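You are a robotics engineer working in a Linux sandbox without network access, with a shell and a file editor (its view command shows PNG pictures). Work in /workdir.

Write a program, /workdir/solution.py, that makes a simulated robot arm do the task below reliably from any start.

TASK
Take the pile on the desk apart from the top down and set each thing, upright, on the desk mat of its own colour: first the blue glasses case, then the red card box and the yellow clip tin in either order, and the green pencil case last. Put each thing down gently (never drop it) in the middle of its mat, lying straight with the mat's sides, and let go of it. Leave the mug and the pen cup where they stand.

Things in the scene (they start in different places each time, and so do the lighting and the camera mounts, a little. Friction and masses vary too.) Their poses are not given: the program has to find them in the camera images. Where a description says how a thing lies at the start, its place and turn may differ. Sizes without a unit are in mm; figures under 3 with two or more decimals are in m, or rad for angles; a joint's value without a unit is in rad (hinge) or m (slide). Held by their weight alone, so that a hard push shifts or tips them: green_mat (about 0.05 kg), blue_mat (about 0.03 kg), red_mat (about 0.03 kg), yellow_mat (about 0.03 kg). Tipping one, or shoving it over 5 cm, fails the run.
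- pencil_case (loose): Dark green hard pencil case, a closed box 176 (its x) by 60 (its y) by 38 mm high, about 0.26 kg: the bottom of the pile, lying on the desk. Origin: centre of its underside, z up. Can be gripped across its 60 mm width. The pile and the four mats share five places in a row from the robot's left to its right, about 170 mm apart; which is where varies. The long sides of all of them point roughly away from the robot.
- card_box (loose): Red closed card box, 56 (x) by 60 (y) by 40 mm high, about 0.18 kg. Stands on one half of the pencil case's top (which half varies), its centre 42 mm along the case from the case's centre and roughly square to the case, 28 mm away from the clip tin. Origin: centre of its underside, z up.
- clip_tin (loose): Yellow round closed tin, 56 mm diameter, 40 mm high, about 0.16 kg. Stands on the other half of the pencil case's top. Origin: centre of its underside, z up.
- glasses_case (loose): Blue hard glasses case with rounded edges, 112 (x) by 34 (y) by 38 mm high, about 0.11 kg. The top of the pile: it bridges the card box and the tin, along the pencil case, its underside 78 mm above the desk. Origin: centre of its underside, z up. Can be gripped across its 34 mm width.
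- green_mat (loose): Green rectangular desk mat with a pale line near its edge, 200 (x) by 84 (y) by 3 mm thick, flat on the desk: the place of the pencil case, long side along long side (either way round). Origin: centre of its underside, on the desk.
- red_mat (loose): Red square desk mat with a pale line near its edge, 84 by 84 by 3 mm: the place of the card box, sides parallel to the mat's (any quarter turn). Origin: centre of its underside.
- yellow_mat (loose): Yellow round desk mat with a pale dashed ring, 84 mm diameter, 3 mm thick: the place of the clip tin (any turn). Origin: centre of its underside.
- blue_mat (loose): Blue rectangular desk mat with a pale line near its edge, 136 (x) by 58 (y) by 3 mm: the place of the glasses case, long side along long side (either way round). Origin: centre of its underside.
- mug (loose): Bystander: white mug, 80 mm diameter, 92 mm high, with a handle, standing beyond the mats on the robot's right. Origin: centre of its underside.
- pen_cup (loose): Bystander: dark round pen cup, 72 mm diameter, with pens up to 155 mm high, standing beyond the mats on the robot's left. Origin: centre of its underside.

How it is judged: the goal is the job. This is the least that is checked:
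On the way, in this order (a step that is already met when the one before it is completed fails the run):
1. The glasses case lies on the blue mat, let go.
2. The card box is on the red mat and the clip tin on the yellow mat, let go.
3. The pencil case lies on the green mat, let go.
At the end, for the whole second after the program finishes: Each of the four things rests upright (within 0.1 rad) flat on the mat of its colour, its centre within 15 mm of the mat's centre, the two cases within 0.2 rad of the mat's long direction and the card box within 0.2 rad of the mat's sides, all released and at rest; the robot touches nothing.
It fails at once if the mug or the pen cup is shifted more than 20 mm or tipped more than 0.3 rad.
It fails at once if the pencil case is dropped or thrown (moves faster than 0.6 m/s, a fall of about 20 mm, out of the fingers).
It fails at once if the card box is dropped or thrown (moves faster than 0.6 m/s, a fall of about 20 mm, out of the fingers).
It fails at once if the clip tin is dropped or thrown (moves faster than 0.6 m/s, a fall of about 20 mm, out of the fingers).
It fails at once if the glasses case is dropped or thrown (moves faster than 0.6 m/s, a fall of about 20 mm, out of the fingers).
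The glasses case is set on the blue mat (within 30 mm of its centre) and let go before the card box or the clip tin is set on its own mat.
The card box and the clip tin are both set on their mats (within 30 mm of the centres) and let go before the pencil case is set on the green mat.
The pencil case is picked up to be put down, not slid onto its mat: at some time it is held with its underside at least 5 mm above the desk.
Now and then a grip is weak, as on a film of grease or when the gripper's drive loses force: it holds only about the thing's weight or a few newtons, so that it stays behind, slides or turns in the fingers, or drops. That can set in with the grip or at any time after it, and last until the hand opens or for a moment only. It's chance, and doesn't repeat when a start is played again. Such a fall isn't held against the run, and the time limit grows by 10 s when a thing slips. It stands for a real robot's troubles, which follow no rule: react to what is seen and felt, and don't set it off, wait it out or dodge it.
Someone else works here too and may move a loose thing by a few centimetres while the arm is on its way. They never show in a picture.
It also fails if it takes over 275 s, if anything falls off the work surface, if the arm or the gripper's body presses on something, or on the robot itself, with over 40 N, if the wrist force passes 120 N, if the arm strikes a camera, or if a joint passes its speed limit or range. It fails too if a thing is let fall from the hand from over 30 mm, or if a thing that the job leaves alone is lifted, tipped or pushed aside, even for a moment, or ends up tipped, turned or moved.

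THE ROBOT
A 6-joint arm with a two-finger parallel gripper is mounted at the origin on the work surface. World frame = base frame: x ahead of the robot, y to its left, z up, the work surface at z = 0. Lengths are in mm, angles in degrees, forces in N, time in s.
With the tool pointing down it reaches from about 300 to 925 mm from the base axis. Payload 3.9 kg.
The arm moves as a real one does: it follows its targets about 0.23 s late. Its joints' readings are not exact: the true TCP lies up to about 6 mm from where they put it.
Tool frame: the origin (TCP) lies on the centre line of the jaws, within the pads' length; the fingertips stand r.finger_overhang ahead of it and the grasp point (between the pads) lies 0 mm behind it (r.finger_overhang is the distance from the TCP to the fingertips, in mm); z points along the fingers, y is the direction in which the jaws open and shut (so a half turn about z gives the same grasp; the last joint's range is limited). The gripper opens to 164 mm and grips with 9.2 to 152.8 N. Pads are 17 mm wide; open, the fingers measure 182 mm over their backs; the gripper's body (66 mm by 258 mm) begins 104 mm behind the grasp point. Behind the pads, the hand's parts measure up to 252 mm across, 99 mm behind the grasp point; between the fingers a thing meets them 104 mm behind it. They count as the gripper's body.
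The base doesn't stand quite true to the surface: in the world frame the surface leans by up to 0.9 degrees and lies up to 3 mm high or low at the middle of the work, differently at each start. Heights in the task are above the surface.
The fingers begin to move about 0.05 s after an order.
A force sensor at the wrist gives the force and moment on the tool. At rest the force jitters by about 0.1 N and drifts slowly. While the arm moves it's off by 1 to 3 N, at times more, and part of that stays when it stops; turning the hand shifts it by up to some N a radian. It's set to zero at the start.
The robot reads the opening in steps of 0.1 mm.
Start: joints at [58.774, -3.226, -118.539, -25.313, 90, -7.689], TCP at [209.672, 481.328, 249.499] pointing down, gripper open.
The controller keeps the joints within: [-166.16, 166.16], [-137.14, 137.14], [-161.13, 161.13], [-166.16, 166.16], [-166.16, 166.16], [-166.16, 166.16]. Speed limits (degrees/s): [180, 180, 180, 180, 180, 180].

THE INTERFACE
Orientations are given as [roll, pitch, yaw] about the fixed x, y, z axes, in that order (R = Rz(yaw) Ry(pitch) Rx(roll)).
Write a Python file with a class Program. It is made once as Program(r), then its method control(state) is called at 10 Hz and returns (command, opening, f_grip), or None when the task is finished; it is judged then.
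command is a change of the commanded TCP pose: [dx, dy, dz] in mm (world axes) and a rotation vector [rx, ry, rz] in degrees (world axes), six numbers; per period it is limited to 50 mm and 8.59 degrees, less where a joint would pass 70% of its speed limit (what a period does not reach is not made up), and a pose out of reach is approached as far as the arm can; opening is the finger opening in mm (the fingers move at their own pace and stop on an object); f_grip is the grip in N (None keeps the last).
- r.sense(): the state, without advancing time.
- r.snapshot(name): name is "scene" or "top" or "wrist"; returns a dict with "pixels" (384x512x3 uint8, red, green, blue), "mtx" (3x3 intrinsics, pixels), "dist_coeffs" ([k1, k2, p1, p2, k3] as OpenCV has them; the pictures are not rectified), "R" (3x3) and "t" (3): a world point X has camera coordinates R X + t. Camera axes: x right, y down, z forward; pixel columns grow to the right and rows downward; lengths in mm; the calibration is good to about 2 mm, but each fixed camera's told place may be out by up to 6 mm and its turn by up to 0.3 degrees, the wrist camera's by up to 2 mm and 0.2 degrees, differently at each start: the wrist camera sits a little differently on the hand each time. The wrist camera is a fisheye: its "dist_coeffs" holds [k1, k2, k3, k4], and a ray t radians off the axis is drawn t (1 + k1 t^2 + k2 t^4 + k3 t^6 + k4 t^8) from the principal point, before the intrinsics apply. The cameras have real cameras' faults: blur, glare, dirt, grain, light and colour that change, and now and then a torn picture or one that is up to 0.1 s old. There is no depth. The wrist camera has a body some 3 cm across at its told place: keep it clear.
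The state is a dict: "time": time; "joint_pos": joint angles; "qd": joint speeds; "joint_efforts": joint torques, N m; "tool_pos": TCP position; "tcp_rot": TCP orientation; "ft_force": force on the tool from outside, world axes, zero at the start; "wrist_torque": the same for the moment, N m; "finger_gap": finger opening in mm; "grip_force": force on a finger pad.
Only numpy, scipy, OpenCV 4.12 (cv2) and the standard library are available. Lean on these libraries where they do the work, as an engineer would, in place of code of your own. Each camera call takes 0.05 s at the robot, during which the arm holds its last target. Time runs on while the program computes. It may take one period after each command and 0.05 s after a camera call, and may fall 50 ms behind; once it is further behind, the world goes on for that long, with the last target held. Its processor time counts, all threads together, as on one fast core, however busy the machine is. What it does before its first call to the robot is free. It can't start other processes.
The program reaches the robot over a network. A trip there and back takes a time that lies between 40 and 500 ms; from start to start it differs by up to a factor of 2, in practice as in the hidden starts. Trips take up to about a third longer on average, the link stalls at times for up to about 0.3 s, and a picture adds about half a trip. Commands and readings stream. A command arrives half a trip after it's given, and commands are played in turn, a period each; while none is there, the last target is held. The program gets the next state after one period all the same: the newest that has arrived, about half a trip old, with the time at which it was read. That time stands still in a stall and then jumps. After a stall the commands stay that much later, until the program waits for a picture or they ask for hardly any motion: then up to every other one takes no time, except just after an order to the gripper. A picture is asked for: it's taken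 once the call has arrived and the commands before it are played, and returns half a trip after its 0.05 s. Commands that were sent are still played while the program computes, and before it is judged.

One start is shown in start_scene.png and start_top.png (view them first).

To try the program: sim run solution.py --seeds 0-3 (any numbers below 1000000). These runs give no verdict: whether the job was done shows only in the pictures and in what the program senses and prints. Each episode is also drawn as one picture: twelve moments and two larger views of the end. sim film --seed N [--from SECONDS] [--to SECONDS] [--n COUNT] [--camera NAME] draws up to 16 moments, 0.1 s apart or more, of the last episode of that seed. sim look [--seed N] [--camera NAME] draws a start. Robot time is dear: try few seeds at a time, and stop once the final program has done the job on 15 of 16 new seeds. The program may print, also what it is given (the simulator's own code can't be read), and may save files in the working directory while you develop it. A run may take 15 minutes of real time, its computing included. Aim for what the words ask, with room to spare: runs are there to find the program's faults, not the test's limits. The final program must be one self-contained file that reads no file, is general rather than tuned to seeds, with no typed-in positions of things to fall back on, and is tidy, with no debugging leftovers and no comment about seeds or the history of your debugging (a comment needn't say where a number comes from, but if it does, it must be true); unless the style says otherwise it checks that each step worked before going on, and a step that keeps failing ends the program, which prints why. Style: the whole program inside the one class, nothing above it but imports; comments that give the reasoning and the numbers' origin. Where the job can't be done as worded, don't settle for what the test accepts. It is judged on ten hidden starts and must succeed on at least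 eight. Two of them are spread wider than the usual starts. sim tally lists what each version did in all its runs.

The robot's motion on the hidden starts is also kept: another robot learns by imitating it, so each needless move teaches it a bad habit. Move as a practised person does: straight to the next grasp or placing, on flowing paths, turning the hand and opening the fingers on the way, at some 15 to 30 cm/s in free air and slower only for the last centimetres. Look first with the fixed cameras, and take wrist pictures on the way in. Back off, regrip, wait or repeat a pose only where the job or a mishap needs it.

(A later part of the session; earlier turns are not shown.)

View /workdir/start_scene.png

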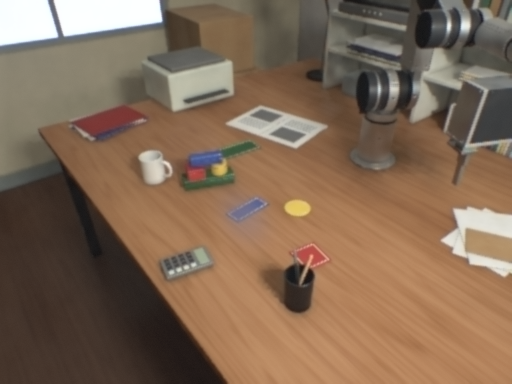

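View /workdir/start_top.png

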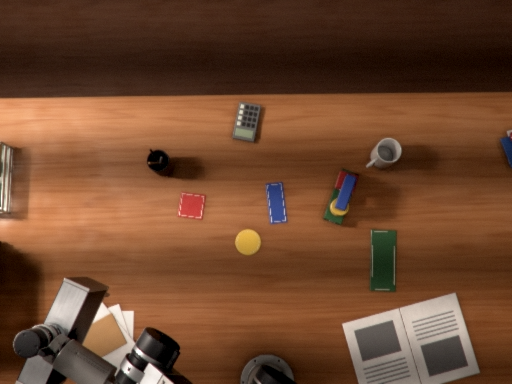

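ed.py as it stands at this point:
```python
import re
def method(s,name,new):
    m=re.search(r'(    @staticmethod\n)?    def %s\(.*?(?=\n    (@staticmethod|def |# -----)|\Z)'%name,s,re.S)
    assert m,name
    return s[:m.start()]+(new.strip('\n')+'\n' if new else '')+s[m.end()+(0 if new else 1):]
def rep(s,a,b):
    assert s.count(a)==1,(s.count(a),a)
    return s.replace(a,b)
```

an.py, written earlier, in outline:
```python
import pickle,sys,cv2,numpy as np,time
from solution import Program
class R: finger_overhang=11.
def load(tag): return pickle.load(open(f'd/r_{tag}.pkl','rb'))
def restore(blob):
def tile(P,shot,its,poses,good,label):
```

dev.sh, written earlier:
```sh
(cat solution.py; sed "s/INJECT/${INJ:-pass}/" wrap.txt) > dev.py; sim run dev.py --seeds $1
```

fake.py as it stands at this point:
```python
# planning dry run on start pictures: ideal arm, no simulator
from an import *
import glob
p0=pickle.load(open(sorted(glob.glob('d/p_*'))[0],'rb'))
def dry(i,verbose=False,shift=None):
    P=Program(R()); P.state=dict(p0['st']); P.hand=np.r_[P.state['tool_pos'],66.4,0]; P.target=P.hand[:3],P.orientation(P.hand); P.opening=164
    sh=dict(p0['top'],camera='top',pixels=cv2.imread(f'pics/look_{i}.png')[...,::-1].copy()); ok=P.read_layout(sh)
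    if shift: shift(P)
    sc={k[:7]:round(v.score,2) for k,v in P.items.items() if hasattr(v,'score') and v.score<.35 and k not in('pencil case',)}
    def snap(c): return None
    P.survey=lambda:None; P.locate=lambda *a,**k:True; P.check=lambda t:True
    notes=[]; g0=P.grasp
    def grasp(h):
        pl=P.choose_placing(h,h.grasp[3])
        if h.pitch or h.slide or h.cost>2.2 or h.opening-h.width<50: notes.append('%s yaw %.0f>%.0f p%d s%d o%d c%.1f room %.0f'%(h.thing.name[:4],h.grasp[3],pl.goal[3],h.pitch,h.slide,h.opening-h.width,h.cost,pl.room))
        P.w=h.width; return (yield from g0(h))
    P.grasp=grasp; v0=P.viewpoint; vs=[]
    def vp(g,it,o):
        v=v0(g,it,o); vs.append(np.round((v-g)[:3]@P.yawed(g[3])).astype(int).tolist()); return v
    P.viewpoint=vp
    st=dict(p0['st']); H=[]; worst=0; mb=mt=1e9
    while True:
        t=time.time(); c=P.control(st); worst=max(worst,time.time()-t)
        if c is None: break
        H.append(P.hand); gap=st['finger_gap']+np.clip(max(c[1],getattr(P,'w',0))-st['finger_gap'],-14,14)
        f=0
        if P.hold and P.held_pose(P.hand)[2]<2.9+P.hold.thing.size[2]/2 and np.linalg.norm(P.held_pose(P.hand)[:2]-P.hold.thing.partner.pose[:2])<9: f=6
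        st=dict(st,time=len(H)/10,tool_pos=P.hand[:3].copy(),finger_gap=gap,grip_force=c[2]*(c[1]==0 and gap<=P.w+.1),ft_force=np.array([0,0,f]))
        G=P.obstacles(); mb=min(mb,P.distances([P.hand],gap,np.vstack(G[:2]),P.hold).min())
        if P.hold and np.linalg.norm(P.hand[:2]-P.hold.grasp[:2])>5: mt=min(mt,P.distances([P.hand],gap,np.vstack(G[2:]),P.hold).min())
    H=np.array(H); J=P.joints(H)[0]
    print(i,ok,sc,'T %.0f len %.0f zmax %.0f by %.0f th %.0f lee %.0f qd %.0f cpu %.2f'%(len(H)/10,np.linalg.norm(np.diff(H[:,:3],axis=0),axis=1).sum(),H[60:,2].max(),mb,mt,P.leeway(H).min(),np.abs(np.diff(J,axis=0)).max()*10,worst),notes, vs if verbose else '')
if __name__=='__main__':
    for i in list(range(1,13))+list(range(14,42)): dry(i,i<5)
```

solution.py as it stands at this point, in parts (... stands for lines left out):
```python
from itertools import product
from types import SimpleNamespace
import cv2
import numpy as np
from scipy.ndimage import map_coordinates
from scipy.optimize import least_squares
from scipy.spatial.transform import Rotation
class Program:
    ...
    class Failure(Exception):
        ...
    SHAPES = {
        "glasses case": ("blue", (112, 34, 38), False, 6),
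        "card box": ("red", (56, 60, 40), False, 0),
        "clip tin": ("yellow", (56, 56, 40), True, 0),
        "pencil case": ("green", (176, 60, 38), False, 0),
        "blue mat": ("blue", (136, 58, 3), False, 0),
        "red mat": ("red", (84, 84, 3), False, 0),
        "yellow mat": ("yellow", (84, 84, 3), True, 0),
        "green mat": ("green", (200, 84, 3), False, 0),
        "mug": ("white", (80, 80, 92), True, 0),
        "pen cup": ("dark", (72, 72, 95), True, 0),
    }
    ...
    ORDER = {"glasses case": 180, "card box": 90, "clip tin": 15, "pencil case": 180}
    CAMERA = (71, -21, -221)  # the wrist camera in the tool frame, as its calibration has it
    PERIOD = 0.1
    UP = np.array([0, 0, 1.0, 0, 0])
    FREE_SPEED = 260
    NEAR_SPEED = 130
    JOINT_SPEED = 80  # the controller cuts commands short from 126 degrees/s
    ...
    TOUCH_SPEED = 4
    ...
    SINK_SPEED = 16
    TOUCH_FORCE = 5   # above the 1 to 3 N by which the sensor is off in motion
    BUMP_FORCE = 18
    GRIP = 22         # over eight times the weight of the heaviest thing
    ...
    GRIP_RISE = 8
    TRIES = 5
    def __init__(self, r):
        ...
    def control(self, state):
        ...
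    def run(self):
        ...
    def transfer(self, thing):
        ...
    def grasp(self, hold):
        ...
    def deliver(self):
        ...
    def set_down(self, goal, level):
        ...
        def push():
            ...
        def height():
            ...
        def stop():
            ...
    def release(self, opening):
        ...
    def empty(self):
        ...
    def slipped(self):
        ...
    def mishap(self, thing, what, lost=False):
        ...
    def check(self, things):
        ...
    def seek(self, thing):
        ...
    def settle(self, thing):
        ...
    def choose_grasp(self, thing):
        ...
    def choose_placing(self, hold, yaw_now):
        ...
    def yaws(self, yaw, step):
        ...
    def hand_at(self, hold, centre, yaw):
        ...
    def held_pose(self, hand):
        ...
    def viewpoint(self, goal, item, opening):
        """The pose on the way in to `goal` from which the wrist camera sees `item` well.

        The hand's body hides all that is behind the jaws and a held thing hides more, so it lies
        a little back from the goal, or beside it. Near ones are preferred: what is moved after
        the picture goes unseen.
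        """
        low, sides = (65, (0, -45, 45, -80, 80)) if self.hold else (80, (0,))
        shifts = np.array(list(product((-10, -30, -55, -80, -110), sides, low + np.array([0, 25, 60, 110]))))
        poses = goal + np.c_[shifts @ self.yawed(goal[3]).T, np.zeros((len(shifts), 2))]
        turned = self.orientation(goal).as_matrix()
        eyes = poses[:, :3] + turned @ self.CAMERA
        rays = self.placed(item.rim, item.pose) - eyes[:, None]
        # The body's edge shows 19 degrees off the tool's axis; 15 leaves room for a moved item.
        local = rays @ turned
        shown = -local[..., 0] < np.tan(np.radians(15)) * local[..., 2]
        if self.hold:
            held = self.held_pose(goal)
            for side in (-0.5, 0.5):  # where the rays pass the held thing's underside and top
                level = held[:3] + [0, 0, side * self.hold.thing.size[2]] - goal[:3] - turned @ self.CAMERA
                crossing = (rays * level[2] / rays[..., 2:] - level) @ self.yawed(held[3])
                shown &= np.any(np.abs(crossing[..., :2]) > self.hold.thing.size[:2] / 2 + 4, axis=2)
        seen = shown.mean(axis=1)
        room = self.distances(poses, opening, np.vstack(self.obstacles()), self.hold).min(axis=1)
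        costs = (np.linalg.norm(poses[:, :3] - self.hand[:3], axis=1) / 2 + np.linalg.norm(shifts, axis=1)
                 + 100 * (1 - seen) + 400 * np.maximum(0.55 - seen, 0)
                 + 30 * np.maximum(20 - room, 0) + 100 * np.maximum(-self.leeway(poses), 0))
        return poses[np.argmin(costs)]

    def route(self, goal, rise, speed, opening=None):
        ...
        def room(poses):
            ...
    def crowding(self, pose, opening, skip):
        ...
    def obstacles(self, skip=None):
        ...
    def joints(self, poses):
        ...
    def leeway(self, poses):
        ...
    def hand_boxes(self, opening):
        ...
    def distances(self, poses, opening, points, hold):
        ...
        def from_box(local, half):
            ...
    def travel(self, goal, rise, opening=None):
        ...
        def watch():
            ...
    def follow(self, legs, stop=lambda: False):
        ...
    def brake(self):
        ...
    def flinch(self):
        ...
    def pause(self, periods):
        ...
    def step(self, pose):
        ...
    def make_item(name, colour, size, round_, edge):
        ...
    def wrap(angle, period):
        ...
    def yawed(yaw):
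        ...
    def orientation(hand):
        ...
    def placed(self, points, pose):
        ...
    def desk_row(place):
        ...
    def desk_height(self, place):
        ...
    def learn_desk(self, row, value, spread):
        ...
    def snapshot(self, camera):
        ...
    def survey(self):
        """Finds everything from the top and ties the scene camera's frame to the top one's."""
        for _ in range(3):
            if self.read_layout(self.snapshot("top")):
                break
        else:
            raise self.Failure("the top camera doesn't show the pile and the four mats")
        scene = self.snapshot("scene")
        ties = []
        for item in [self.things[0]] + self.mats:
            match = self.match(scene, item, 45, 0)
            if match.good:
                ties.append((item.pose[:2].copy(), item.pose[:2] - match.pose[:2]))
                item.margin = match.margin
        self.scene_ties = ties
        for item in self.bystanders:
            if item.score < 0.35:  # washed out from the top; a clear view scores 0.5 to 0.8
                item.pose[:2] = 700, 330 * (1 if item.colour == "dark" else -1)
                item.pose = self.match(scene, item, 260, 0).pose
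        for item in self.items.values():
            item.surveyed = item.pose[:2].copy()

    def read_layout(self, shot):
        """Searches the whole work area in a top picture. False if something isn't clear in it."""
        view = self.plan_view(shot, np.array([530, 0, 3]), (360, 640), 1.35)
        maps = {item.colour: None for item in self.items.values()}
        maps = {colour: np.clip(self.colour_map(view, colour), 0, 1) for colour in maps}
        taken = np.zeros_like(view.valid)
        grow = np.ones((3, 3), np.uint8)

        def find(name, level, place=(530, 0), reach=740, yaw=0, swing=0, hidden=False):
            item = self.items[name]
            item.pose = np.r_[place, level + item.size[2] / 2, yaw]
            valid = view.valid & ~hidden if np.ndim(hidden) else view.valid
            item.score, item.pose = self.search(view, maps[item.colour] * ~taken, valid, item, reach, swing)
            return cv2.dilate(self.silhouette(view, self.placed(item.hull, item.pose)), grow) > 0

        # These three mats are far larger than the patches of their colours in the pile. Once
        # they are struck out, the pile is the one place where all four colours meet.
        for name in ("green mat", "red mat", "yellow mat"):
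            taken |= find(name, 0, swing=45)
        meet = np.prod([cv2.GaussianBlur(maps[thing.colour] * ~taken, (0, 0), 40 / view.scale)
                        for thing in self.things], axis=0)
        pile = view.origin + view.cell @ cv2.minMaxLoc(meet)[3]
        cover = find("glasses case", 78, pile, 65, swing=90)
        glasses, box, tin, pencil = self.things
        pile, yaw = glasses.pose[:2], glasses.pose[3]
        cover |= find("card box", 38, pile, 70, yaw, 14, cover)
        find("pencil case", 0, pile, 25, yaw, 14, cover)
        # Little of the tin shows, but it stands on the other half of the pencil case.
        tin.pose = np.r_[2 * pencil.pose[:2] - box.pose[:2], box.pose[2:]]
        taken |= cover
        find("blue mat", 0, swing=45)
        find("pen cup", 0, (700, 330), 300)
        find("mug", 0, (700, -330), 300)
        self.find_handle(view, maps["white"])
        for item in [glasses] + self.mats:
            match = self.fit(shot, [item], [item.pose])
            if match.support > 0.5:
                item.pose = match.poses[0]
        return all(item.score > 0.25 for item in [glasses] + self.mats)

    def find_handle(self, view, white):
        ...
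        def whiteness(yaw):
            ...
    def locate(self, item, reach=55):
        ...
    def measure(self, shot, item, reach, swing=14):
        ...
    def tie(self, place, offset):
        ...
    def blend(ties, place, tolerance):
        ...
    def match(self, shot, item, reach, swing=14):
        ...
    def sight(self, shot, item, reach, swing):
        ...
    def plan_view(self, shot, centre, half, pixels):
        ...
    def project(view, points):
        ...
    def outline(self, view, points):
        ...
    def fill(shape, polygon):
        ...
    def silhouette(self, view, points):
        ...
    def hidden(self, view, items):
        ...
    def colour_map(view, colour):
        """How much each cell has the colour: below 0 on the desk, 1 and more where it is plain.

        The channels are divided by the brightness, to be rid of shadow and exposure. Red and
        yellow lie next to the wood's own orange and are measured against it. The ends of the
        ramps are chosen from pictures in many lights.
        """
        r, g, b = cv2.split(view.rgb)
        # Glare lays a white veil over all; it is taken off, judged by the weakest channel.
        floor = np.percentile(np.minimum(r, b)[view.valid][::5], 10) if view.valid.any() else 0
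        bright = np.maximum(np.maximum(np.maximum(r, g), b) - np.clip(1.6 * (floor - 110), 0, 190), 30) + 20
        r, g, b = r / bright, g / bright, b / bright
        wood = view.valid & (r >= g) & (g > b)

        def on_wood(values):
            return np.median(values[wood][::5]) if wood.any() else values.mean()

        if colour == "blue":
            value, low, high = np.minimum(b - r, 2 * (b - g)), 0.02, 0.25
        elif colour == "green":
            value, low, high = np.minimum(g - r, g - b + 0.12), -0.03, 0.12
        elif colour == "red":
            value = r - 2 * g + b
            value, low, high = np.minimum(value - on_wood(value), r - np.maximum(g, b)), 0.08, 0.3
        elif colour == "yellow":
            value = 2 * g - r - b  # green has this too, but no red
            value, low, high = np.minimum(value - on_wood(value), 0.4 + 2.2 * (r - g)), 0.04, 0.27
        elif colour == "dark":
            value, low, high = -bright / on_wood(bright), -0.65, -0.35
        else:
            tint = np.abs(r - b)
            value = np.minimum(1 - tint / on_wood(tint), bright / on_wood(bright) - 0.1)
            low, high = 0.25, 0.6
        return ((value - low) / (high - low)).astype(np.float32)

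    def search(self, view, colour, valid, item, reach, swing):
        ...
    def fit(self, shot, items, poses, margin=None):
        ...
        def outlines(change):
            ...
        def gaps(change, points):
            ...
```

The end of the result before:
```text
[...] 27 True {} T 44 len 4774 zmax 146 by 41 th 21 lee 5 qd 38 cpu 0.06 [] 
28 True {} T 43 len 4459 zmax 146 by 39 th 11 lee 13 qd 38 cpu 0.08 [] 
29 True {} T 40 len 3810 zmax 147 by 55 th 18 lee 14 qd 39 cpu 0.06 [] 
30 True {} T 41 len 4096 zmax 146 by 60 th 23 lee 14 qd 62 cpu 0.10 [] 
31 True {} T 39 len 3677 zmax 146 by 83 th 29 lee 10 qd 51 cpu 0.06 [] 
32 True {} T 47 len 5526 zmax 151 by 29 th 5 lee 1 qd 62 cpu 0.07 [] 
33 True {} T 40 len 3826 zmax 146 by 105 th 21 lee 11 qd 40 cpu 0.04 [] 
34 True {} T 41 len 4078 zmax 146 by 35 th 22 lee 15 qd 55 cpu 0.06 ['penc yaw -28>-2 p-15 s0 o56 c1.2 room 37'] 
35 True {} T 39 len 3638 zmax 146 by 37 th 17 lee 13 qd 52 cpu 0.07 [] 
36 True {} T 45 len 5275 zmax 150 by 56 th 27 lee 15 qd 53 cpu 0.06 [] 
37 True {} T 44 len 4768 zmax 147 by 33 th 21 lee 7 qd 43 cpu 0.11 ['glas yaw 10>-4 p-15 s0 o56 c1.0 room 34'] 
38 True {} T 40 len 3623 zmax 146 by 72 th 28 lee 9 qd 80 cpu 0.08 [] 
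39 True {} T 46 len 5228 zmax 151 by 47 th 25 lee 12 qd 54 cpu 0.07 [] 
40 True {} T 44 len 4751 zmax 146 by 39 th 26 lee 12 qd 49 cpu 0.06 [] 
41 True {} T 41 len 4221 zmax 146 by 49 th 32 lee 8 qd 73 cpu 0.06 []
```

```bash
cd /workdir; python3 - <<'E'
from ed import *
s=open('solution.py').read()
s=rep(s,'''        for item in self.bystanders:
            if item.score < 0.35:  # washed out from the top; a clear view scores 0.5 to 0.8
                item.pose[:2] = 700, 330 * (1 if item.colour == "dark" else -1)
                item.pose = self.match(scene, item, 260, 0).pose
''','''        for item, side in zip(self.bystanders, (-1, 1)):
            if item.score < 0.45:  # washed out from the top, where a clear view scores 0.5 to 0.8
                from_top, item.pose = item.pose, np.r_[700, 330 * side, item.pose[2:]]
                score, pose = self.sight(scene, item, 200, 0)
                agreed = np.linalg.norm(pose - from_top) < 25
                item.pose = from_top if agreed or score < item.score else pose
''')
s=rep(s,"value, low, high = -bright / on_wood(bright), -0.65, -0.35","red = view.rgb[..., 0]  # a bluish flare lifts this channel least\n            value, low, high = -red / (on_wood(red) + 1), -0.65, -0.35")
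s=rep(s,'''        find("pencil case", 0, pile, 25, yaw, 14, cover)
''','''        cover |= find("pencil case", 0, pile, 25, yaw, 14, cover)
''')
s=rep(s,'''        find("blue mat", 0, swing=45)
''','''        taken |= find("blue mat", 0, swing=45)
''')
s=rep(s,"+ 100 * (1 - seen)","+ 200 * (1 - seen)")
open('solution.py','w').write(s)
s=open('fake.py').read()
s=s.replace("mt=min(mt,P.distances([P.hand],gap,np.vstack(G[2:]),P.hold).min())","\n            d=P.distances([P.hand],gap,np.vstack(G[2:]),P.hold).min(); mt=min(mt,d)\n            if d<12: notes.append('%s %.0f %s'%(P.hold.thing.name[:4],d,np.round(P.hand[:3]-P.hold.grasp[:3])))")
s=s.replace("v.score<.35","v.score<.45").replace("    P.survey=","    IM.append(over(P,sh))\n    P.survey=")
s=s.replace("def dry(","""IM=[]
def over(P,sh):
    v=P.plan_view(sh,np.array([580,0,3]),(300,520),1); im=v.rgb.astype(np.uint8)
    for it in P.items.values(): cv2.polylines(im,[np.round(P.outline(v,P.placed(it.hull,it.pose))*16).astype(np.int32)],True,(0,255,255),1,cv2.LINE_AA,4)
    m=P.items['mug']; cv2.circle(im,P.project(v,P.placed(np.array([[72,0,0.]]),m.pose))[0].round().astype(int),1,(255,0,0),-1)
    return np.ascontiguousarray(im.transpose(1,0,2)[::-1,::-1])
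def dry(""")
s+="    sheet([cv2.resize(i,(320,186)) for i in IM],5)\n"
open('fake.py','w').write(s)
E
OMP_NUM_THREADS=1 python3 fake.py | grep -v ^Done | grep -v "{} .*\[\] $" | cut -c1-330
```

View /workdir/v.png

```text
1 True {} T 41 len 4025 zmax 146 by 24 th 34 lee 6 qd 77 cpu 0.34 ['penc yaw 14>-2 p40 s30 o56 c4.7 room 28'] [[-55, 0, 80], [-55, 80, 90], [-30, 0, 80], [-30, -80, 65], [-30, 0, 80], [-55, 80, 65], [-55, 0, 80], [-30, -80, 65]]
2 True {} T 40 len 3745 zmax 146 by 53 th 20 lee 1 qd 73 cpu 0.13 [] [[-55, 0, 80], [-55, 80, 90], [-30, 0, 80], [-55, 80, 65], [-30, 0, 80], [-55, 80, 65], [-30, 0, 80], [-80, 80, 65]]
3 True {} T 44 len 4435 zmax 146 by 24 th 33 lee 13 qd 79 cpu 0.11 [] [[-55, 0, 80], [-55, 80, 90], [-30, 0, 80], [-80, 0, 65], [-30, 0, 80], [-55, 45, 65], [-80, 0, 105], [-110, 80, 65]]
4 True {} T 44 len 4787 zmax 146 by 46 th 21 lee 5 qd 62 cpu 0.07 [] [[-55, 0, 80], [-80, 80, 65], [-30, 0, 80], [-55, 80, 65], [-30, 0, 80], [-55, 80, 65], [-80, 0, 105], [-110, 80, 65]]
7 True {} T 41 len 4142 zmax 146 by 97 th 10 lee 8 qd 46 cpu 0.05 ['card 10 [ -6. -12.  44.]'] 
11 True {'pen cup': 0.42} T 41 len 3940 zmax 146 by 30 th 32 lee 0 qd 80 cpu 0.10 ['penc yaw -49>-11 p-28 s0 o56 c2.0 room 68'] 
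15 True {} T 41 len 4043 zmax 146 by 27 th 20 lee 1 qd 78 cpu 0.12 ['penc yaw 0>3 p-15 s0 o56 c1.0 room 135'] 
16 True {} T 40 len 3782 zmax 146 by 37 th 24 lee 0 qd 80 cpu 0.18 ['glas yaw -1>7 p-28 s-15 o56 c2.4 room 37'] 
21 True {} T 39 len 3590 zmax 146 by 15 th 25 lee 10 qd 79 cpu 0.16 ['penc yaw -28>11 p0 s-15 o56 c1.7 room 29'] 
22 True {} T 40 len 3799 zmax 146 by 29 th 27 lee 4 qd 37 cpu 0.07 ['penc yaw 7>-10 p0 s0 o36 c0.8 room 51'] 
24 True {'green m': 0.39} T 45 len 4894 zmax 146 by 27 th 18 lee 22 qd 34 cpu 0.07 [] 
28 True {} T 43 len 4538 zmax 146 by 35 th 11 lee 13 qd 37 cpu 0.08 ['card 11 [-5. -8. 47.]'] 
32 True {} T 47 len 5552 zmax 151 by 29 th 5 lee 1 qd 62 cpu 0.06 ['card 5 [ 5. 12. 45.]', 'card 8 [12. 29. 48.]', 'card 11 [21. 52. 48.]'] 
34 True {} T 41 len 4107 zmax 146 by 35 th 24 lee 15 qd 56 cpu 0.08 ['penc yaw -28>-2 p-15 s0 o56 c1.2 room 37'] 
37 True {} T 44 len 4840 zmax 147 by 33 th 21 lee 6 qd 43 cpu 0.10 ['glas yaw 10>-4 p-15 s0 o56 c1.0 room 34']
```

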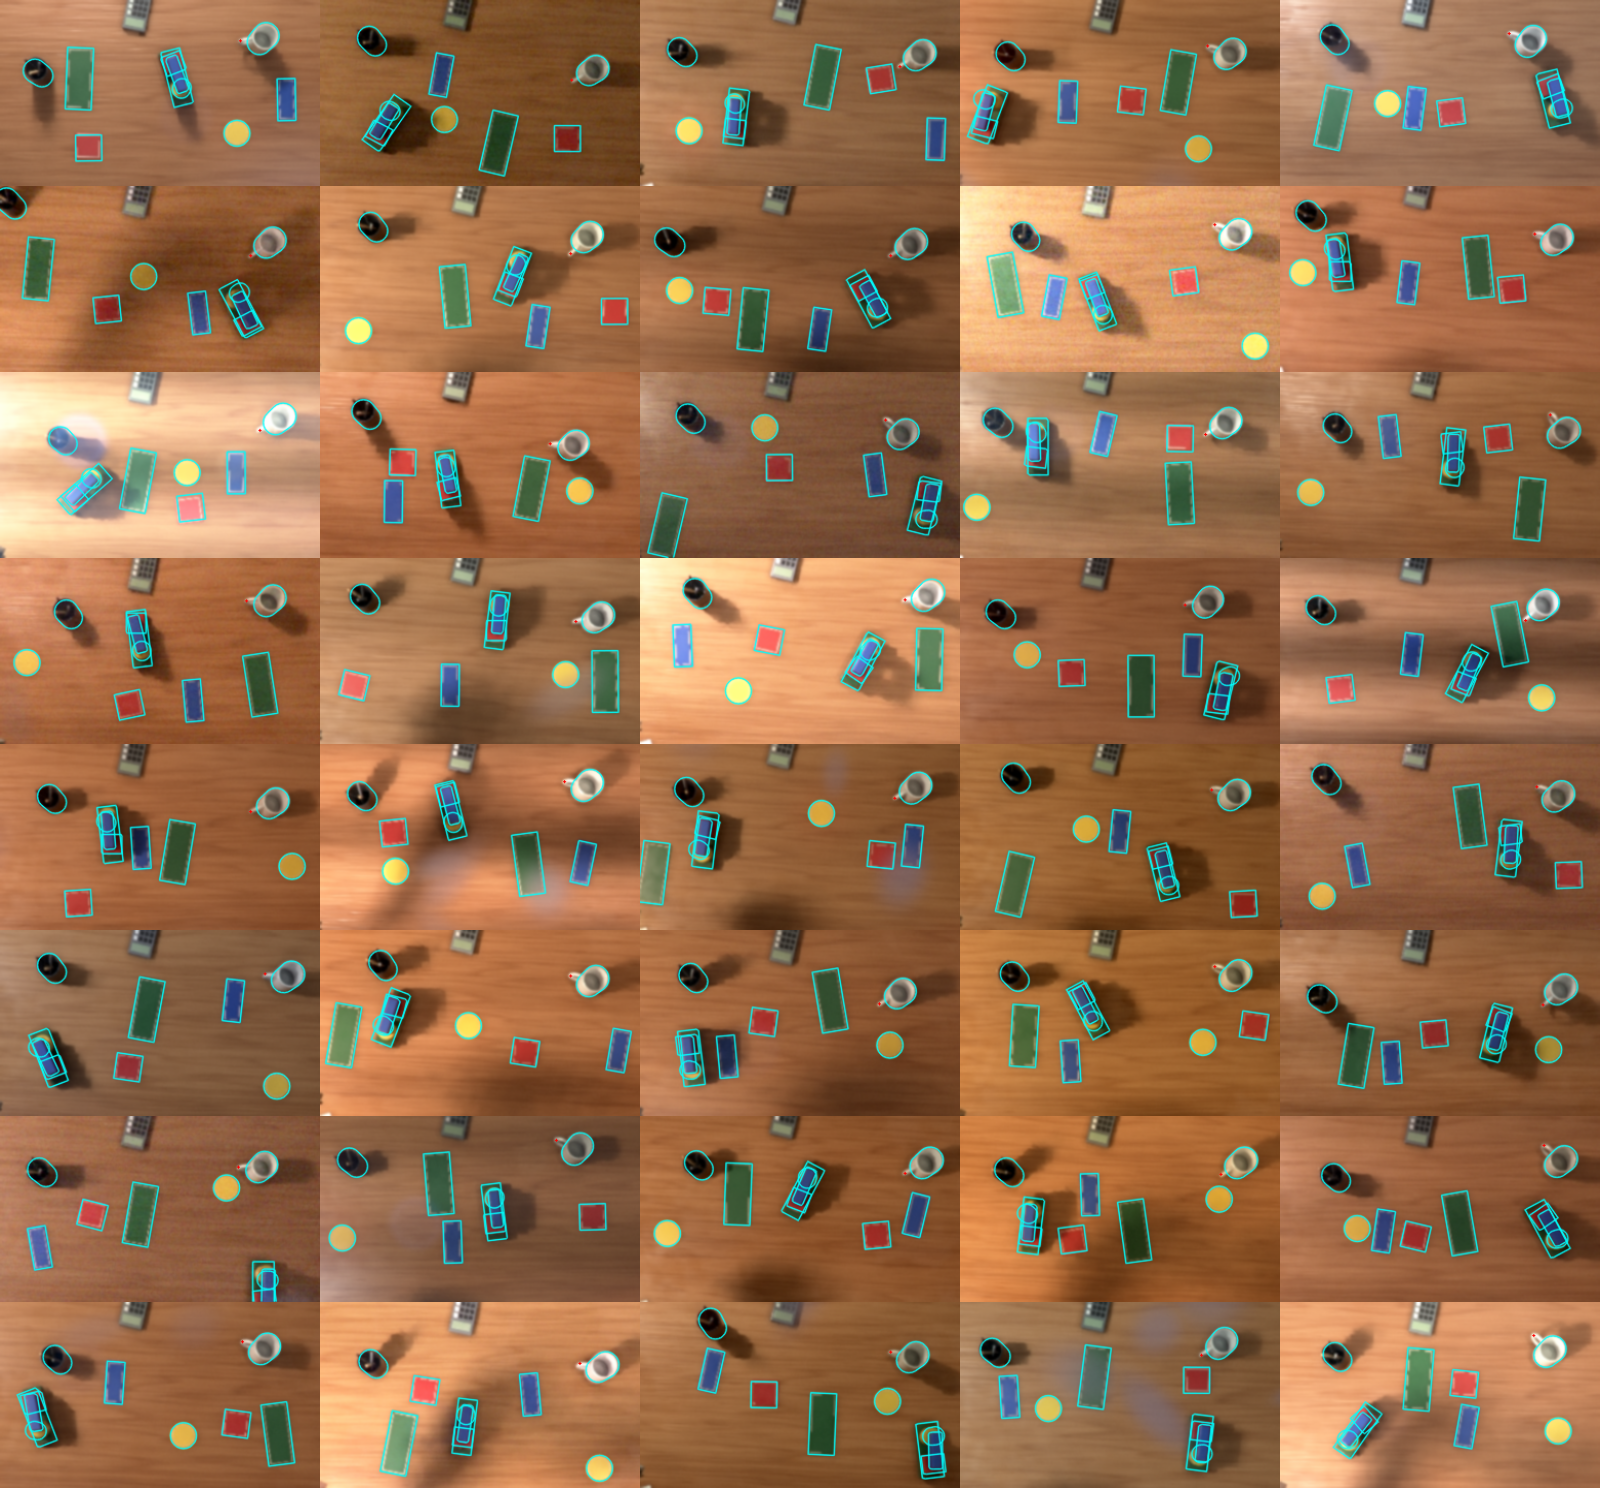

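```bash
cd /workdir; python3 - <<'E'
from ed import *
s=open('solution.py').read()
s=rep(s,'''        # Little of the tin shows, but it stands on the other half of the pencil case.
        tin.pose = np.r_[2 * pencil.pose[:2] - box.pose[:2], box.pose[2:]]
''','''        # Little of the tin shows, but it stands 84 mm from the box along the pencil case.
        along = self.yawed(pencil.pose[3])[:, 0]
        along *= np.sign(along @ (pencil.pose + glasses.pose - 2 * box.pose)[:3])
        tin.pose = box.pose + np.r_[84 * along, 0]
''')
open('solution.py','w').write(s)
E
bash dev.sh 1-4 | grep -v drawn
```

```text
seed 1: ran (63.93 s, 0.53 s of it while the program computed)
  peaks (forces smoothed over 0.04 s; joint_speed as a share of its limit): {'wrist_N': 23.1, 'joint_speed': 0.41}
  printed:
    8.3 s: the glasses case slipped out of the fingers.
    Done: all four things are on their mats.
    38159 4.9 match wrist yellow mat False 0.00 inf [-33.8 -35.6   0.    0. ] | 12.2 match wrist yellow mat False 0.00 inf [-33.2 -34.5   0.    0. ] | 27.8 check glasses case 0.88 5.20 [-1.8 -1. ] 0.39 | 37.3 touch 2.56 | 40.4 check card box 0.87 2.64 [-1.9  7.2] -0.84 | 48.8 touch 2.12 | 51.7 check clip tin 0.00 inf [0. 0.] -0.65 | 51.7 check clip tin 0.00 inf [78.8 94.2] -0.65 | 51.7 check clip tin 0.00 inf [-66.3 -66.8] -0.65 | 52.2 grasp pencil case [657.2 -47.8  26.2  18.6  40. ] 30 116.00 4.91 | 60.4 touch 0.78 | 62.4 check glasses case 0.89 5.09 [-1.5  1.8] -1.08 | 62.4 check card box 0.79 2.67 [-0.9  7.2] 0.16 | 62.4 check clip tin 0.00 inf [0. 0.] -0.65 | 62.4 check clip tin 0.00 inf [-33.4   4.4] -0.65 | 62.4 check clip tin 0.00 inf [32.2 22.2] -0.65 | 62.4 check pencil case 0.81 2.30 [3.7 3. ] 2.29
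    ties [[6.0, -5.0], [9.0, -9.0], [10.0, -3.0], [8.0, -8.0], [3.0, -2.0]]
seed 2: ran (56.18 s, 0.49 s of it while the program computed)
  peaks (forces smoothed over 0.04 s; joint_speed as a share of its limit): {'wrist_N': 24.91, 'joint_speed': 0.38}; upsets: ['blue_mat was moved 19 mm at 7.3 s']
  printed:
    Done: all four things are on their mats.
    2090 8.0 match wrist blue mat True 0.99 0.89 [ 18.7 -12.1   0.    0. ] | 12.5 touch -0.51 | 15.6 check glasses case 0.85 2.24 [ 4.  -0.1] -0.85 | 28.0 touch -4.87 | 32.0 check card box 0.87 4.03 [8.6 3.2] 1.21 | 36.7 match wrist yellow mat False 0.00 inf [53.8 56.5  0.   0. ] | 37.3 match scene yellow mat True 1.00 1.25 [-0.  -0.3  0.   0. ] | 40.2 touch 4.47 | 42.8 check clip tin 0.94 2.79 [-5.6 -4.2] 3.53 | 52.5 touch -1.19 | 54.6 check glasses case 0.86 2.24 [ 3.8 -0.2] -0.76 | 54.6 check card box 0.88 4.01 [9.  2.7] 3.56 | 54.6 check clip tin 0.95 2.76 [-0.6  4. ] 3.53 | 54.6 check pencil case 0.88 2.88 [8.9 3.5] -0.25
    ties [[-10.0, 2.0], [-10.0, 8.0], [-6.0, -1.0], [-6.0, 3.0]]
seed 3: ran (71.69 s, 0.49 s of it while the program computed)
  peaks (forces smoothed over 0.04 s; joint_speed as a share of its limit): {'wrist_N': 19.87, 'joint_speed': 0.43}; upsets: ['blue_mat was moved 25 mm at 8.7 s']
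  printed:
    32.5 s: the card box lies 17 mm and 3 degrees off its mat.
    Done: all four things are on their mats.
    21558 9.9 match wrist blue mat True 0.99 0.82 [-7.2 17.7  0.  -0. ] | 15.7 touch -2.64 | 19.9 check glasses case 0.83 4.60 [11.   0.4] 0.64 | 28.8 touch 4.39 | 32.5 check card box 0.82 3.56 [  9.  -14.4] 2.91 | 43.5 touch 0.65 | 47.2 check card box 0.76 3.68 [ 1.6 12.4] 3.08 | 47.8 match wrist clip tin True 0.83 0.92 [-2.7 11.   0.  -0. ] | 55.7 touch 0.69 | 58.6 check clip tin 0.90 2.35 [2.6 1.9] -3.45 | 67.8 touch 0.96 | 70.0 check glasses case 0.68 30.79 [ 7.5 -1. ] -0.00 | 70.0 check glasses case 0.68 42.85 [-73.  -98.1] -14.00 | 70.0 check glasses case 0.00 inf [-11.8   8.4] 0.00 | 70.0 check card box 0.75 3.72 [ 5.2 15.1] 1.88 | 70.0 check card box 0.73 3.67 [ 4.3 17.5] 5.56 | 70.0 check card box 0.77 3.73 [ 5.8 14.5] 1.98 | 70.0 check clip tin 0.91 2.34 [2.2 2. ] -3.45 | 70.0 check pencil case 0.88 2.34 [5.6 3.5] -1.42
    ties [[-0.0, 9.0], [-1.0, 11.0], [-8.0, 28.0], [4.0, 9.0], [3.0, 11.0]]
seed 4: ran (56.64 s, 0.47 s of it while the program computed)
  peaks (forces smoothed over 0.04 s; joint_speed as a share of its limit): {'wrist_N': 20.74, 'joint_speed': 0.33}
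  printed:
    Done: all four things are on their mats.
    22476 3.2 match wrist blue mat False 0.93 2.25 [1.7 8.  0.  0.6] | 11.7 touch 0.37 | 14.5 check glasses case 0.85 2.62 [0.7 0.1] -1.83 | 24.3 touch 0.04 | 27.7 check card box 0.88 3.18 [ 6.3 -1.6] 3.84 | 28.2 match wrist clip tin True 0.79 0.80 [ 2.3 -2.4  0.  -0. ] | 37.9 touch 2.09 | 42.3 check clip tin 0.98 4.42 [1.3 2.2] -2.94 | 53.1 touch -0.11 | 55.1 check glasses case 0.86 2.60 [1.7 0. ] -2.47 | 55.1 check card box 0.89 3.06 [ 8.2 -0.1] 2.51 | 55.1 check clip tin 0.98 4.33 [1.4 2.6] -2.94 | 55.1 check pencil case 0.89 2.86 [6.3 3.9] -0.28
    ties [[1.0, 4.0], [5.0, 7.0], [6.0, 6.0], [11.0, 2.0], [11.0, 5.0]]
4 run
```

```bash
cd /workdir; python3 an.py 21558 15 99; python3 -c "
from an import *
o=load(38159)
for st,h,op,hd in o['log']:
    if 5.5<st['time']<9.5: print('%.1f'%st['time'],h,st['tool_pos'],st['ft_force'],'%.1f %.1f'%(st['finger_gap'],st['grip_force']),hd)
o=load(21558)
sheet([s['shot']['pixels'] for s in o['shots'] if 20<s['state']['time']<40 and s['shot']['camera']=='wrist'][:6],3,'v2.png')
"; sim film --seed 1 --from 6 --to 24 --n 16
```

View /workdir/v.png

```bash
cd /workdir; ls -t pics | head -8
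```

```text
5.6 [627.  -58.1 134.2  20.    0. ] [578.1 -70.6 181.1] [-1.  -0.1  0.5] 90.0 0.0 None
5.7 [628.8 -57.6 122.5  20.    0. ] [585.6 -68.6 176. ] [-1.1  0.2  0. ] 90.0 0.0 None
5.8 [629.1 -57.5 112.9  20.    0. ] [595.7 -66.1 168.7] [-0.4  0.2 -0.2] 90.0 0.0 None
5.9 [629.1 -57.5 107.3  20.    0. ] [606.6 -63.4 159.9] [-0.4  0.3 -0. ] 90.0 0.0 None
6.0 [629.1 -57.5 105.3  20.    0. ] [616.  -61.1 149.9] [-1.4 -0.7 -0.1] 90.0 0.0 None
6.1 [629.1 -57.5 105.   20.    0. ] [622.6 -59.5 138.9] [ 1.2 -0.3  0.5] 90.0 0.0 None
6.2 [629.1 -57.5 105.   20.    0. ] [627.  -58.5 128.5] [0.3 0.2 0.2] 90.0 0.0 None
6.3 [629.1 -57.5 105.   20.    0. ] [628.8 -58.1 119.3] [-0.3  0.1 -0.7] 90.0 0.0 None
6.4 [629.1 -57.5 105.   20.    0. ] [629.1 -57.8 112.3] [-0.8  0.1 -0.9] 90.0 0.0 None
6.5 [629.1 -57.5 105.   20.    0. ] [629.2 -57.6 108.5] [-0.2 -0.1 -0.8] 90.0 0.0 None
6.6 [629.1 -57.5 105.   20.    0. ] [629.3 -57.6 106.8] [-0.3  0.1 -0. ] 88.9 0.0 None
6.7 [629.1 -57.5 105.   20.    0. ] [629.3 -57.5 106. ] [-0.3 -0.   0. ] 77.4 0.0 None
6.8 [629.1 -57.5 105.   20.    0. ] [629.3 -57.5 105.6] [-0.4  0.1  0.1] 62.9 0.0 None
6.9 [629.1 -57.5 105.   20.    0. ] [629.3 -57.4 105.4] [-0.1  0.3  0.1] 48.0 0.0 None
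7.0 [629.1 -57.5 105.   20.    0. ] [629.3 -57.5 105.3] [-1.   2.2  1.9] 33.8 22.1 None
7.1 [629.1 -57.5 106.1  20.    0. ] [629.3 -57.5 105.4] [-0.4  0.2  1. ] 33.8 22.0 glasses case
7.2 [629.1 -57.5 110.4  20.    0. ] [629.3 -57.4 105.4] [-0.1  0.5  1. ] 33.8 21.9 glasses case
7.3 [629.1 -57.5 119.1  20.    0. ] [629.3 -57.5 105.3] [0.1 0.1 0.7] 34.0 6.2 glasses case
7.4 [628.9 -57.9 130.8  20.    0. ] [629.2 -57.4 105.2] [ 0.1 -0.2  0.8] 34.0 6.1 glasses case
7.5 [627.7 -60.7 141.9  19.8   0. ] [629.2 -57.4 105.2] [ 0.1 -0.2  0.8] 34.0 6.0 glasses case
7.6 [623.7 -69.8 148.7  19.2   0. ] [628.3 -57.2 105.4] [-0.7  0.  -1.2] 34.0 6.0 glasses case
7.7 [616.4 -86.5 150.5  18.    0. ] [627.9 -57.2 109.1] [-0.4 -0.6 -1.2] 34.0 6.0 glasses case
7.8 [ 606.8 -108.5  148.7   16.6    0. ] [628.5 -57.3 116.9] [-0.6 -0.7 -0.4] 34.0 6.0 glasses case
7.9 [ 596.5 -132.2  145.7   15.     0. ] [628.7 -57.7 126.9] [-0.1  1.2 -1. ] 33.6 5.8 glasses case
8.0 [ 586.1 -155.9  142.8   13.4    0. ] [627.7 -61.  136.9] [-0.   1.2  1.5] 7.6 0.0 glasses case
8.1 [ 581.  -167.7  141.3   12.6    0. ] [624.6 -69.4 144.4] [-0.4  1.9  0.9] 1.0 0.0 glasses case
8.2 [ 578.4 -173.6  140.5   12.2    0. ] [619.3 -83.8 148.5] [0.1 1.1 0.6] 0.5 0.0 glasses case
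8.3 [ 577.1 -176.6  140.2   12.     0. ] [ 610.4 -102.5  148.1] [-1.4  1.3  0.9] 0.5 0.0 glasses case
8.4 [ 577.1 -176.6  141.3   12.     0. ] [ 601.1 -124.1  146.5] [-1.  -0.5  1.4] 0.5 0.0 None
8.5 [ 577.1 -176.6  145.6   12.     0. ] [ 592.3 -144.   144.4] [-0.5 -0.6 -0.8] 0.5 0.0 None
8.6 [ 576.9 -175.1  153.7   12.     0. ] [ 585.7 -158.5  142.8] [-0.9 -0.5 -0.5] 0.5 0.0 None
8.7 [ 575.9 -168.6  163.4   12.     0. ] [ 581.5 -167.6  141.6] [-0.8 -0.9 -0.7] 1.6 0.0 None
8.8 [ 573.8 -154.3  171.3   12.     0. ] [ 579.  -172.6  141.1] [-0.4 -0.3 -0.6] 13.1 0.0 None
8.9 [ 570.8 -132.9  176.8   12.     0. ] [ 578.1 -174.8  142.4] [-0.4 -0.7  0.2] 27.6 0.0 None
9.0 [ 567.2 -108.1  181.    12.     0. ] [ 576.7 -174.9  145.1] [-0.9 -0.4 -1.3] 42.4 0.0 None
9.1 [563.7 -84.3 184.8  12.    0. ] [ 576.3 -173.9  151.8] [-0.1 -1.7 -0.5] 57.4 0.0 None
9.2 [561.1 -65.9 187.7  12.    0. ] [ 575.8 -168.1  160. ] [-0.2 -1.2  0.4] 72.2 0.0 None
9.3 [559.5 -55.4 189.3  12.    0. ] [ 575.2 -156.3  168.5] [ 0.3 -1.3  1.2] 86.0 0.0 None
9.4 [559.  -51.8 189.9  12.    0. ] [ 572.9 -138.2  174.8] [-1.6 -1.1  0.2] 89.5 0.0 None
9.5 [558.9 -51.3 190.   12.    0. ] [ 569.7 -116.5  179.5] [-0.7  0.3 -0.4] 90.0 0.0 None
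picture: /workdir/pics/part_1_1.png
```

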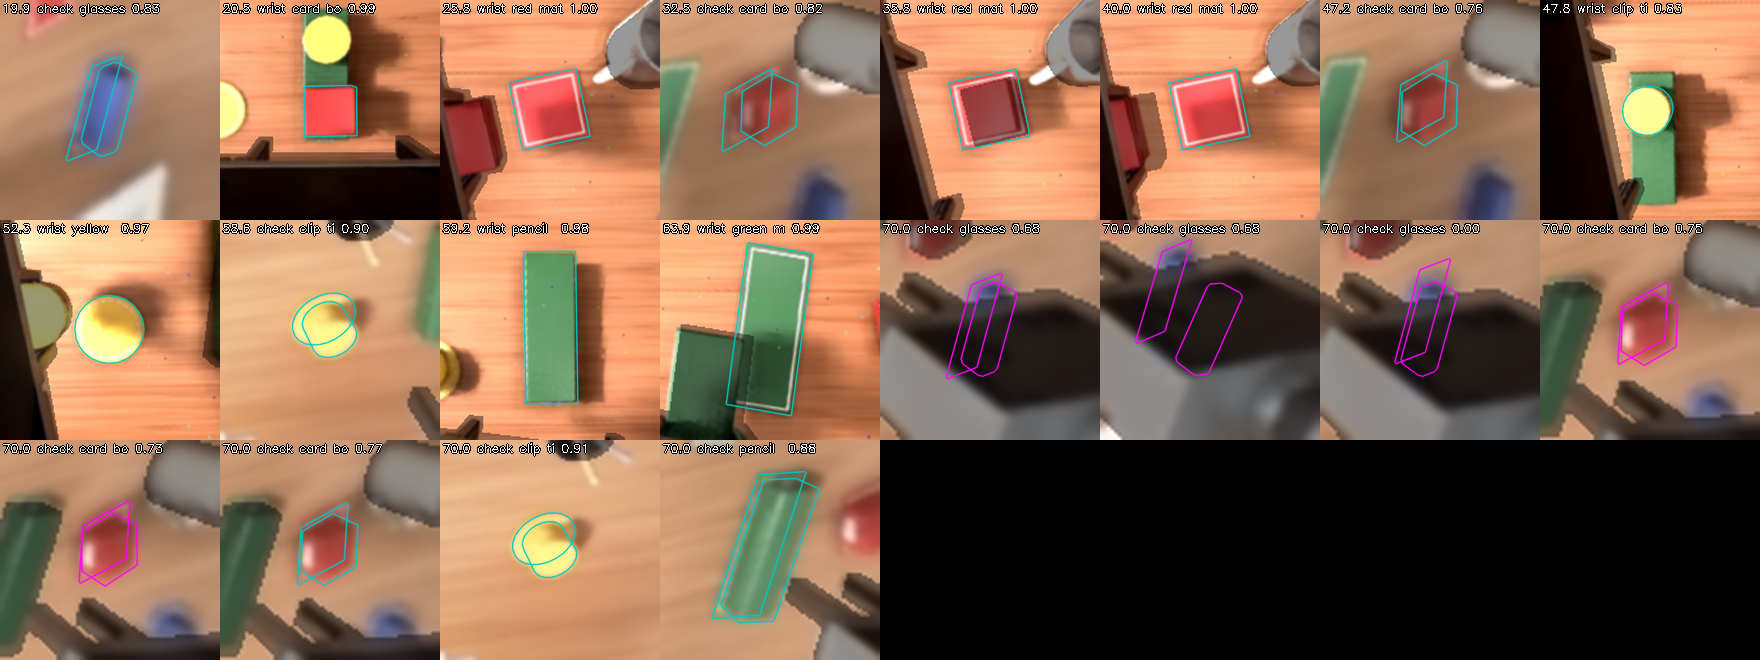

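```text
part_1_1.png
film_11_4.png
film_11_3.png
film_11_2.png
film_11_1.png
part_0_1.png
film_7_1.png
film_7_0.png
```

View /workdir/v2.png

View /workdir/pics/part_1_1.png

```bash
cd /workdir; cat > t6.py <<'E'
from an import *
T=[]
for tag in sys.argv[1:]:
    o=load(tag); seen=set()
    for c in o['calls'][::-1]:
        sh=o['shots'][c[1]]['shot']
        if sh['camera']!='wrist': continue
        P=restore(c[-1])
        for th in P.things:
            if (th.placed) and (th.name,c[1]) not in seen:
                v=P.plan_view(sh,th.pose,(th.size[0]/2+35,)*2,.4)
                d=np.linalg.norm(v.eye[:2]-th.pose[:2])
                if v.valid.mean()>.8 and d<260:
                    seen.add((th.name,c[1])); k=260/v.rgb.shape[0]; im=cv2.resize(v.rgb.astype(np.uint8),(260,260))
                    pts=P.project(v,P.placed(th.rim[::2],np.r_[th.partner.pose[:2],th.pose[2],th.partner.pose[3]+round((th.pose[3]-th.partner.pose[3])/90)*90]))
                    pm=P.project(v,P.placed(th.partner.rim[::2],th.partner.pose))
                    for p in pts: cv2.circle(im,np.round((p+.5)*k).astype(int),1,(0,255,255),-1)
                    for p in pm: cv2.circle(im,np.round((p+.5)*k).astype(int),1,(0,0,0),-1)
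                    im=np.ascontiguousarray(im.transpose(1,0,2)[::-1,::-1]); cv2.putText(im,'%s %.0f'%(tag,P.state['time']),(2,12),0,.45,(0,0,0)); T.append(im)
sheet(T,7,'v3.png')
E
python3 t6.py 38159 2090 21558 22476
```

View /workdir/v3.png

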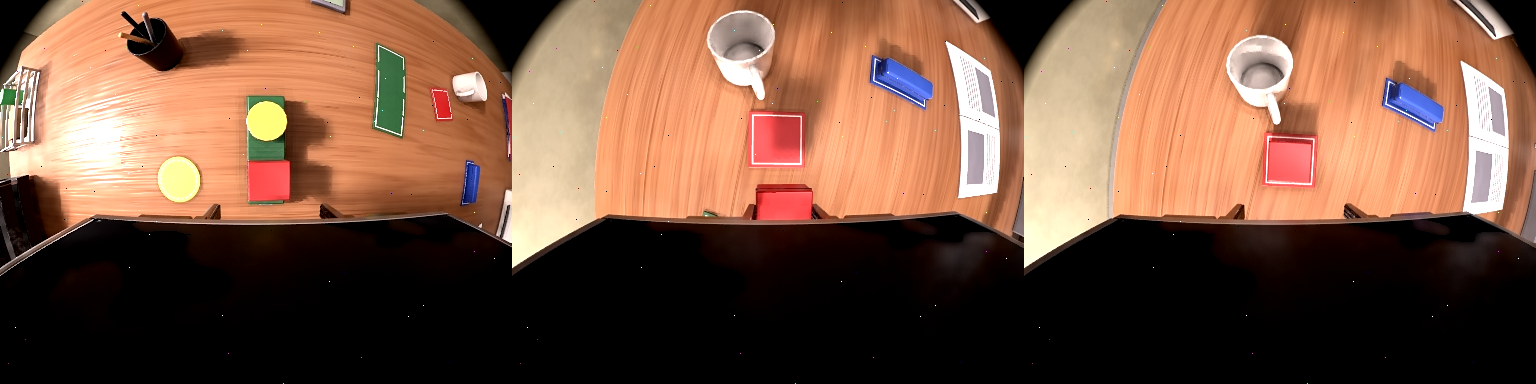

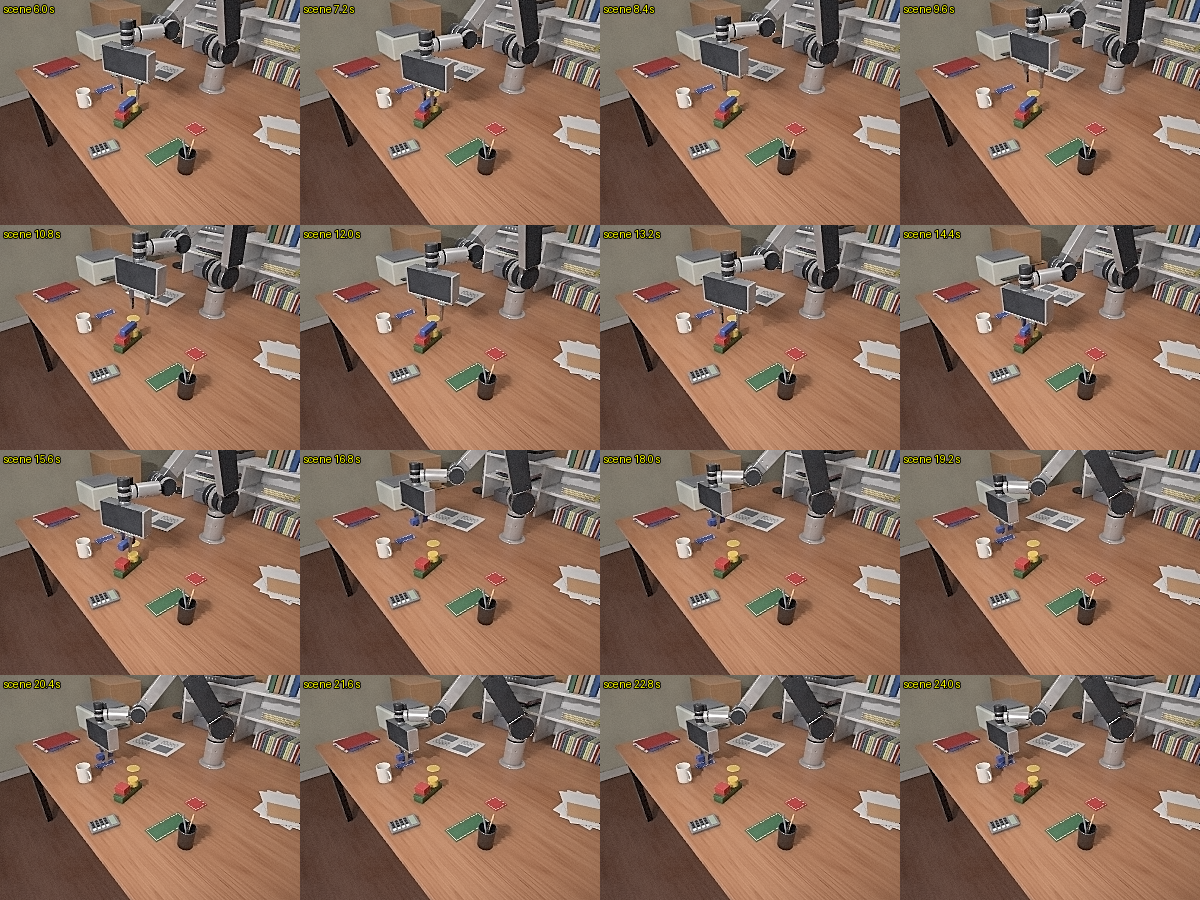

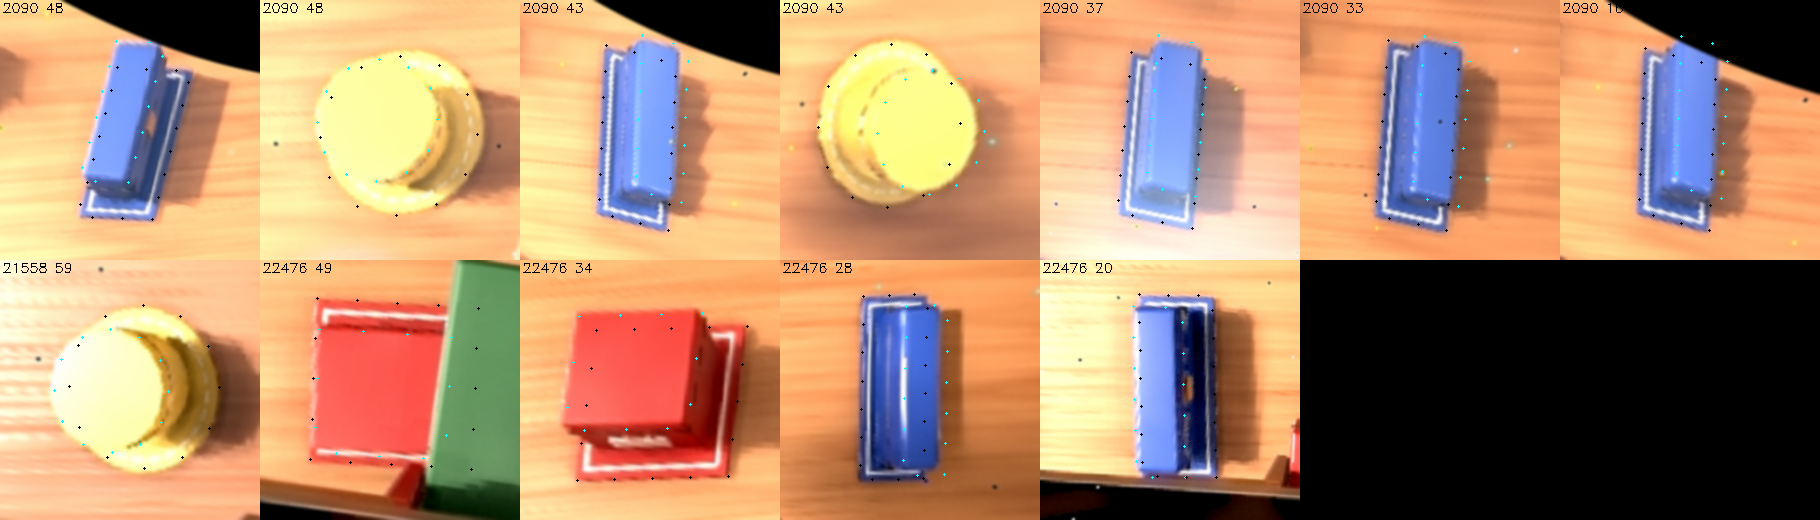

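```bash
cd /workdir; cat > t7.py <<'E'
from an import *
def f(L,t,m):
    T=[l['time'] for l in L]; X=np.array([l['tool_pos'] for l in L])
    for dt in (-.05,.05):
        p=np.array([np.interp(t+dt,T,X[:,i]) for i in range(3)]); print('  ',p,'2D %.0f 3D %.0f'%(np.linalg.norm(p[:2]-m[:2]),np.linalg.norm(p-m)),end='')
    print(' grip at',[l['time'] for l in L if l['grip_force']>10][0])
for tag,t0,t1,m in ((2090,11.1,7.3,[634,114,0]),(21558,12.1,8.7,[431,-430,0])):
    f([l[1] for l in pickle.load(open(f'd/q_{tag}.pkl','rb'))['log']],t0,np.array(m))
    f([l[0] for l in load(tag)['log']],t1,np.array(m))
E
python3 t7.py
```

```text
   [517.5 230.3 138.9] 2D 165 3D 215   [533.5 215.  140.3] 2D 142 3D 200 grip at 8.5417
   [524.2 244.2 139. ] 2D 170 3D 220   [543.4 232.9 134.1] 2D 149 3D 201 grip at 5.825
   [ 448.3 -138.6  141.2] 2D 292 3D 324   [ 447.1 -163.6  141.3] 2D 267 3D 302 grip at 8.4667
   [ 410.3 -144.5  133.2] 2D 286 3D 316   [ 406.  -170.   131.6] 2D 261 3D 293 grip at 6.0667
```

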